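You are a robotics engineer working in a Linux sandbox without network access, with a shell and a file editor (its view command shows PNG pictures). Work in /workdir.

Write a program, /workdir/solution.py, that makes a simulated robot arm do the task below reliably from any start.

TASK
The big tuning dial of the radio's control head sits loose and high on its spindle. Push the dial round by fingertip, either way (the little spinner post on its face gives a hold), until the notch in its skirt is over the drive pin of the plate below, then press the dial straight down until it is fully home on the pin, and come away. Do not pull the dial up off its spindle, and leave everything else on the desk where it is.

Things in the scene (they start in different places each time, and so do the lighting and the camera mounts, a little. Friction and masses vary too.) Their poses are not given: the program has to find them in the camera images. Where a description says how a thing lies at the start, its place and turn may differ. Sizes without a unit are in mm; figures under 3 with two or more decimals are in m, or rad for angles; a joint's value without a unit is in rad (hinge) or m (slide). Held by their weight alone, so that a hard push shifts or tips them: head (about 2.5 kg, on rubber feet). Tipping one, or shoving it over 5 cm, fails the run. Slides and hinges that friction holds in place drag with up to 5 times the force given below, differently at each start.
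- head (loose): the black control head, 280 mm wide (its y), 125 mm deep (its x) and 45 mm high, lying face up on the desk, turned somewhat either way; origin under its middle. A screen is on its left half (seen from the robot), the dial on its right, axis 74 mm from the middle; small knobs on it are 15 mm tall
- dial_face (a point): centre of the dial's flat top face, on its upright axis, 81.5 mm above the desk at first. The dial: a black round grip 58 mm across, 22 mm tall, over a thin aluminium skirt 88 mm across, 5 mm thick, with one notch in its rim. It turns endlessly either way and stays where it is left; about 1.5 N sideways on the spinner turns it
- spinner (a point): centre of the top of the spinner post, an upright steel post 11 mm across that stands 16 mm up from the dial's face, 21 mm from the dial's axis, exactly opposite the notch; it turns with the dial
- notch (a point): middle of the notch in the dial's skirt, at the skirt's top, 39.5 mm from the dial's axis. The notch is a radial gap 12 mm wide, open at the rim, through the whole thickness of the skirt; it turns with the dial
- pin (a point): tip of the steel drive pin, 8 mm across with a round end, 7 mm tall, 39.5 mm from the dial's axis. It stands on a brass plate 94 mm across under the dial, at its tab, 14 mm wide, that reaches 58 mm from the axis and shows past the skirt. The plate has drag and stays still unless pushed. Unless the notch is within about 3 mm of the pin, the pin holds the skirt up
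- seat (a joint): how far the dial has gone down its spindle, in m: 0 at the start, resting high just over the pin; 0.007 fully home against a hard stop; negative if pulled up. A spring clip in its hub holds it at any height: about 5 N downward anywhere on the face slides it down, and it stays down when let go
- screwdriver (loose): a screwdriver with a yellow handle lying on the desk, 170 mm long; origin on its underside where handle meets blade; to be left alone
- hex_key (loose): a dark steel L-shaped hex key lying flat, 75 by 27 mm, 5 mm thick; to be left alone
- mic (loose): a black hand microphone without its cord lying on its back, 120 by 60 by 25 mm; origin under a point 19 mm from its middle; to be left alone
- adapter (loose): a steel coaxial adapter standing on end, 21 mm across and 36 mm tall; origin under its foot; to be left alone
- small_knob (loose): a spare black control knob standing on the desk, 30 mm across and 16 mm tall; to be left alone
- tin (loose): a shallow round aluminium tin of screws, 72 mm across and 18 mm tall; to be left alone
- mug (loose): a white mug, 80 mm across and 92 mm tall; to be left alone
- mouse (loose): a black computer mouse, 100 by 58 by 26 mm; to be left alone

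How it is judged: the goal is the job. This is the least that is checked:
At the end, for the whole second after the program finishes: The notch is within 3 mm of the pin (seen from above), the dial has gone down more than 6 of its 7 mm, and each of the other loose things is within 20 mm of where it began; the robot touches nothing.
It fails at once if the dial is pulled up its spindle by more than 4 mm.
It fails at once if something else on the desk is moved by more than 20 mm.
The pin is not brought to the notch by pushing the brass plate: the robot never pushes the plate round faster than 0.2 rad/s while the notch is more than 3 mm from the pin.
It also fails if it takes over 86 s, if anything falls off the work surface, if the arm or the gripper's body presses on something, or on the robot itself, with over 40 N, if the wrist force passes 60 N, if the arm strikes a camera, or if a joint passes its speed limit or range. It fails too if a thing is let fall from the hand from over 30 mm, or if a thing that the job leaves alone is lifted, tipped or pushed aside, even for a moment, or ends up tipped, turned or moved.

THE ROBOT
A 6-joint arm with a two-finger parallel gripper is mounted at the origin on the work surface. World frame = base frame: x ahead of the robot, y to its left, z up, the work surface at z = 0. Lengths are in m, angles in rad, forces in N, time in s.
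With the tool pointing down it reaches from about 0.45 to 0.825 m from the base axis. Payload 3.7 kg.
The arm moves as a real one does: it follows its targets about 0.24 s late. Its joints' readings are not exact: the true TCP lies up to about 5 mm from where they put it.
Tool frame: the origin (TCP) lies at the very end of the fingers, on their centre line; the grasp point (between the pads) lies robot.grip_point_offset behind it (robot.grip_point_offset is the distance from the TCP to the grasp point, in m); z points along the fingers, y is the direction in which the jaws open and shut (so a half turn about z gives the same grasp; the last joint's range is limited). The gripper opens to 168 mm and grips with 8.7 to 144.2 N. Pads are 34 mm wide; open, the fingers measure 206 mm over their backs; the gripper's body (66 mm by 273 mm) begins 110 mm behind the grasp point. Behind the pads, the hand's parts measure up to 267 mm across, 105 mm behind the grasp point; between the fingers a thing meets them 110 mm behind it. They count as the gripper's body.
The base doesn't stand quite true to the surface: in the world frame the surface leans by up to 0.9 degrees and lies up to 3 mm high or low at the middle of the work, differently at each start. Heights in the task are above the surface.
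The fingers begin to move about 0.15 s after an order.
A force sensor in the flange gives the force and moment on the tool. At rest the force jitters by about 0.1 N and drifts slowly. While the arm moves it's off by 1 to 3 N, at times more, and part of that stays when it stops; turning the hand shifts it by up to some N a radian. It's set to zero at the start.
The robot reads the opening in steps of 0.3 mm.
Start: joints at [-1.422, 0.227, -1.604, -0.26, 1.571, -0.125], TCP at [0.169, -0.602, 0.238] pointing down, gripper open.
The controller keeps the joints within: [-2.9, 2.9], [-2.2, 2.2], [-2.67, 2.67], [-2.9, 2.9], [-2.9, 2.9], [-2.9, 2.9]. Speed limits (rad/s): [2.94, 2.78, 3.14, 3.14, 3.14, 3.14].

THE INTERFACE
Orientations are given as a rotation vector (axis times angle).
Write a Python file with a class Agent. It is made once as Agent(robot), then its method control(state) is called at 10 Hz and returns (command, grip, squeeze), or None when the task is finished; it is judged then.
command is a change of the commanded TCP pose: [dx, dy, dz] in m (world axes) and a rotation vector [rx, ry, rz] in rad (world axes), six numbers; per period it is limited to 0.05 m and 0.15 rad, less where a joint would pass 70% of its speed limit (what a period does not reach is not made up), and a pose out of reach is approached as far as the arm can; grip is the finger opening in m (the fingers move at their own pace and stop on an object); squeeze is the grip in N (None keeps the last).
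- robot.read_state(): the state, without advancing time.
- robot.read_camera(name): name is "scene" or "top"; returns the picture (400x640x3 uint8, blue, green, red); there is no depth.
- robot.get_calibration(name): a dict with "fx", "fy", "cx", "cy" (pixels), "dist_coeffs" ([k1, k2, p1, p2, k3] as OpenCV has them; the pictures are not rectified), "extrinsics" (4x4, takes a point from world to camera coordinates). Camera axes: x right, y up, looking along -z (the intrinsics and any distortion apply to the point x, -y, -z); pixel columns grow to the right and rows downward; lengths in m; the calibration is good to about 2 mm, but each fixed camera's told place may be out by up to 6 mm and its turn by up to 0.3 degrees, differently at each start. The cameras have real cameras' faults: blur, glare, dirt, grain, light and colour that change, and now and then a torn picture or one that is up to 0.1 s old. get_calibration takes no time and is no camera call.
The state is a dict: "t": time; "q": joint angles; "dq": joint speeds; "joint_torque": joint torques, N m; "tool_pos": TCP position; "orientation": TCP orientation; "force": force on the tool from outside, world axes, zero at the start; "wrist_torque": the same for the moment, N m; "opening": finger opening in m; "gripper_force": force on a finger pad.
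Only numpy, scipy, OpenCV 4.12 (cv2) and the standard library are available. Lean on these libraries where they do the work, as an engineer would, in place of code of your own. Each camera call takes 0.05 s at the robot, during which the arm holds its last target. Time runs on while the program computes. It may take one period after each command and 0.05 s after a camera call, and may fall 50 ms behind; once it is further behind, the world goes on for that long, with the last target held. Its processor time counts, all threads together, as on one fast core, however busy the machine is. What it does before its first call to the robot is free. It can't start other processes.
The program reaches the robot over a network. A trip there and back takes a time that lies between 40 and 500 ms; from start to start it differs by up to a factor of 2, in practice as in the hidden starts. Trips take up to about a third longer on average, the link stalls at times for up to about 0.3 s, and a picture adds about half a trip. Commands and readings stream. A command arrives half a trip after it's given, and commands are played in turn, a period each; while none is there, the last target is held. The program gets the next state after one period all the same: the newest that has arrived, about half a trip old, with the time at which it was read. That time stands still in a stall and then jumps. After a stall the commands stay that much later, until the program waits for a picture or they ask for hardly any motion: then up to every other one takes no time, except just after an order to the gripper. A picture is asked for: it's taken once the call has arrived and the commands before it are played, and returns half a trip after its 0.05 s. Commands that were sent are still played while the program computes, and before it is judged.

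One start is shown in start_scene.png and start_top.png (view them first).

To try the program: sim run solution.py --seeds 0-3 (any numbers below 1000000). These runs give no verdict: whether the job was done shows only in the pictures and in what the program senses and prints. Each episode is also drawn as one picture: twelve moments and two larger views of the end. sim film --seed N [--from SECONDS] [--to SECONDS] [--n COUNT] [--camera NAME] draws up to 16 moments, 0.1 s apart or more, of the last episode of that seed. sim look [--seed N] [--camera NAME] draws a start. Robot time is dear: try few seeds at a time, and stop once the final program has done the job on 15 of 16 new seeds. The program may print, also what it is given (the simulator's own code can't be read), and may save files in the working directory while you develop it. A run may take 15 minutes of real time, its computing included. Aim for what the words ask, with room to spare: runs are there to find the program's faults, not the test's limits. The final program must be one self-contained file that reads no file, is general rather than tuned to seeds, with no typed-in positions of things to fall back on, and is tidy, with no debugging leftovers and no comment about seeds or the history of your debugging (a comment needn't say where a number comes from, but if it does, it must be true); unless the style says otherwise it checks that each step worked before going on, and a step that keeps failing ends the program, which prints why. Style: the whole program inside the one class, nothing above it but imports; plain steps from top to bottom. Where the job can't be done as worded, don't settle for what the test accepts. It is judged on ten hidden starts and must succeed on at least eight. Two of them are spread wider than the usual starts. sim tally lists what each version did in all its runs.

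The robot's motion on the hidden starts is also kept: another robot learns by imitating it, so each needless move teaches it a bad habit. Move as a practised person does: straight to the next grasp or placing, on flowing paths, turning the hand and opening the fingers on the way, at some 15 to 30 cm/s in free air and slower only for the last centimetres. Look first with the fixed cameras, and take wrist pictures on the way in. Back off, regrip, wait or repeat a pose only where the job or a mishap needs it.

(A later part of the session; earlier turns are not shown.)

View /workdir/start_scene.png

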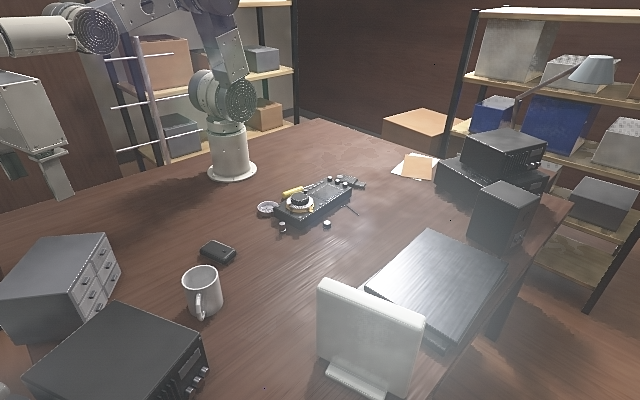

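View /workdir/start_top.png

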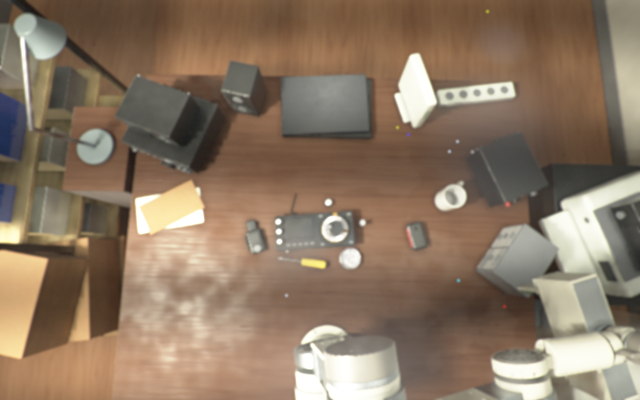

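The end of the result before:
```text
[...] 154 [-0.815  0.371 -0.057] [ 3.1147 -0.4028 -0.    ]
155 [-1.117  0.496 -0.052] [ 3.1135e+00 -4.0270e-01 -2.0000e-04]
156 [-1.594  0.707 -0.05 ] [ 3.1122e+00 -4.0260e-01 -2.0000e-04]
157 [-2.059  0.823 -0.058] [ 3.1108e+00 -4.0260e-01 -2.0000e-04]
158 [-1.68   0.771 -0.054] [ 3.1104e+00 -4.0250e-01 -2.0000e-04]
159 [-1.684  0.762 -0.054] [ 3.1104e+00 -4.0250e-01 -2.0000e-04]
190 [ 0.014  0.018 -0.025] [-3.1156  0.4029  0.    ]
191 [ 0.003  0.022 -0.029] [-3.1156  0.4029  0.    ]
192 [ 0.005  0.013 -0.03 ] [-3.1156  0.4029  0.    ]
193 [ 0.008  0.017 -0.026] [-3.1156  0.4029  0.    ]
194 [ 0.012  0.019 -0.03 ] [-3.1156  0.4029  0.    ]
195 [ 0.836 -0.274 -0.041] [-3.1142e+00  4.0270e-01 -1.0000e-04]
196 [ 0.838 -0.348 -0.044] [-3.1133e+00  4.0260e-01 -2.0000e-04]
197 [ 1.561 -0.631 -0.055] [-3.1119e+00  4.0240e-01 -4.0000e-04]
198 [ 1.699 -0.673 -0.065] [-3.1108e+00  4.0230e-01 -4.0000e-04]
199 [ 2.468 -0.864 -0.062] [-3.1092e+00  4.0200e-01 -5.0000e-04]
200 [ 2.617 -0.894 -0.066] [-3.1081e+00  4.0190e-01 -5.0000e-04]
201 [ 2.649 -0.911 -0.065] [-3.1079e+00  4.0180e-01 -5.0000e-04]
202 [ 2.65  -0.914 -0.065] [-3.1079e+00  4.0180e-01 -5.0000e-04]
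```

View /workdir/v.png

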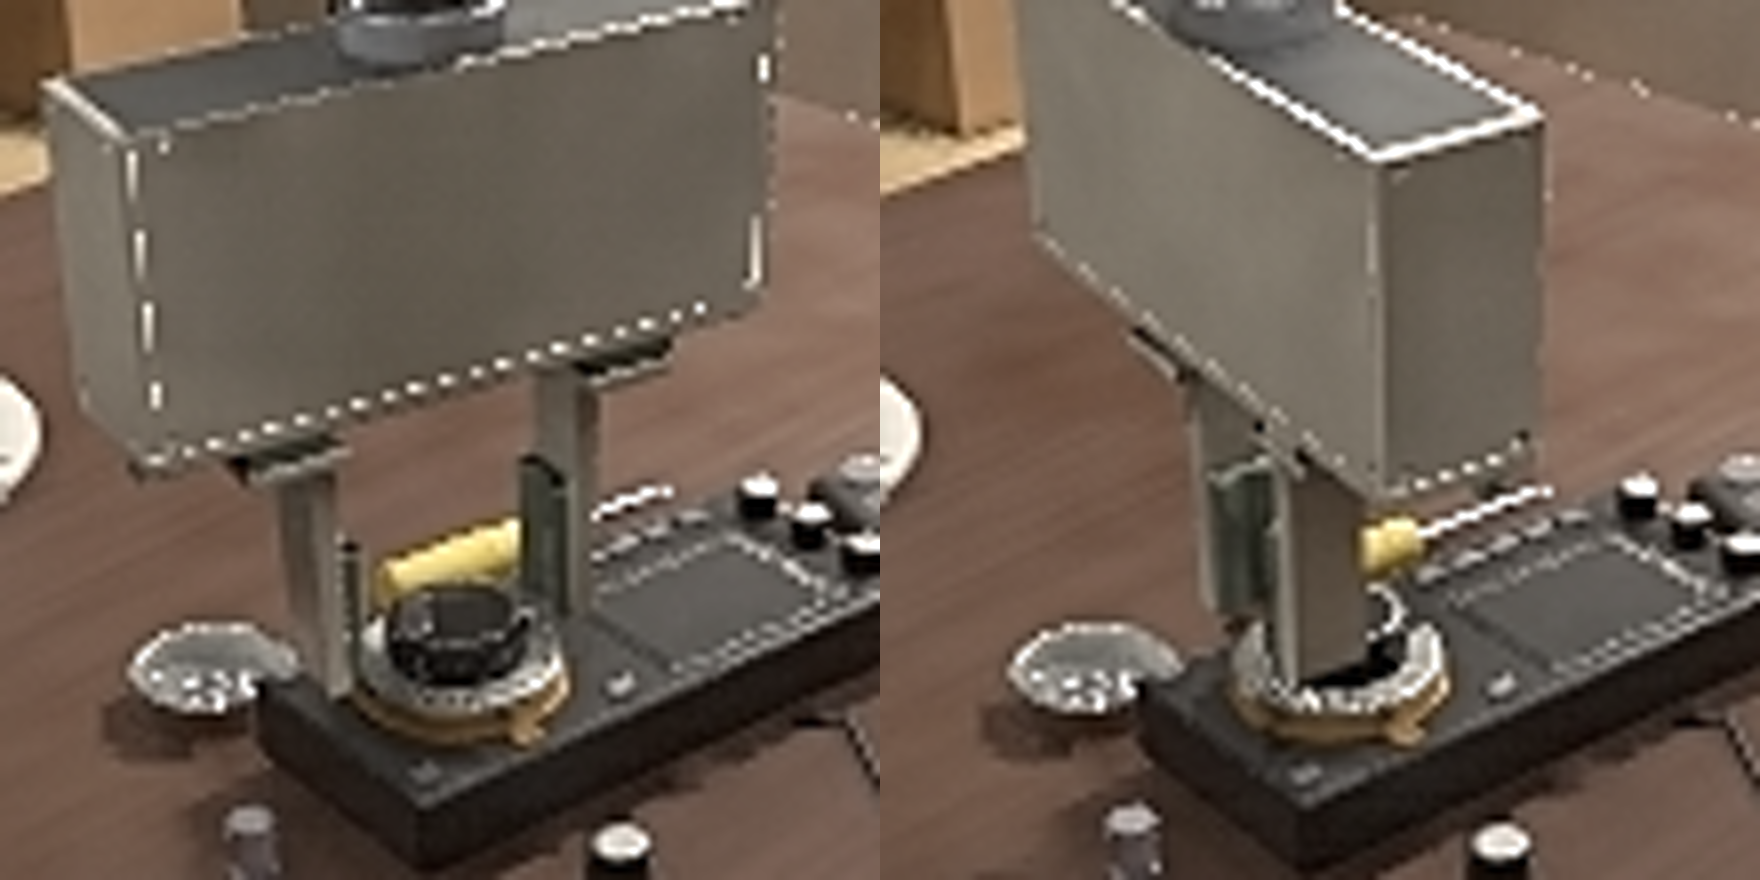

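```bash
cd /workdir; python3 - <<'E'
import pickle,glob,numpy as np
from scipy.optimize import least_squares,fsolve
L,P,I=pickle.load(open(glob.glob('data/e1*')[0],'rb'))
q=np.array([l['q'] for l in L]);p=np.array([l['tool_pos'] for l in L])
r=p[:,0]*np.cos(q[:,0])+p[:,1]*np.sin(q[:,0]);o=-p[:,0]*np.sin(q[:,0])+p[:,1]*np.cos(q[:,0]);print(o.mean(),o.std())
def fk(x,a,b,c):
    return np.array([x[0]*np.sin(a)+x[1]*np.sin(a-b)+x[2]*np.sin(a-b+c)+x[4], x[3]+x[0]*np.cos(a)+x[1]*np.cos(a-b)+x[2]*np.cos(a-b+c)])
print((q[:,1]-q[:,2]+q[:,3])[[0,60]])
s=least_squares(lambda x:(fk(x,q[:,1],q[:,2],q[:,3])-[r,p[:,2]]).ravel(),[.4,.4,.1,0,0]);print(s.x,s.fun.std())
for z in(.07,.09,.15,.24):
    a=fsolve(lambda a:fk(s.x,a,-2.67,np.pi/2-a-2.67)[1]-z,0)[0];print(z,np.hypot(fk(s.x,a,-2.67,np.pi/2-a-2.67)[0],.078))
E
for s in $(seq 40 139); do p=$(sim look --seed $s --camera top | awk '{print $2}'); mv $p looks/top_$s.png; done
```

```text
0.07811579812715659 0.0006926300002014623
[1.57204291 1.57078772]
[ 0.33286108  0.32594758  0.22321436 -0.00192473  0.00687596] 0.0001937578136699853
0.07 0.37453760664697655
0.09 0.36221302489720764
0.15 0.26726165500646265
0.24 0.24292244006229027
<stdin>:11: RuntimeWarning: The iteration is not making good progress, as measured by the 
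 improvement from the last ten iterations.
```

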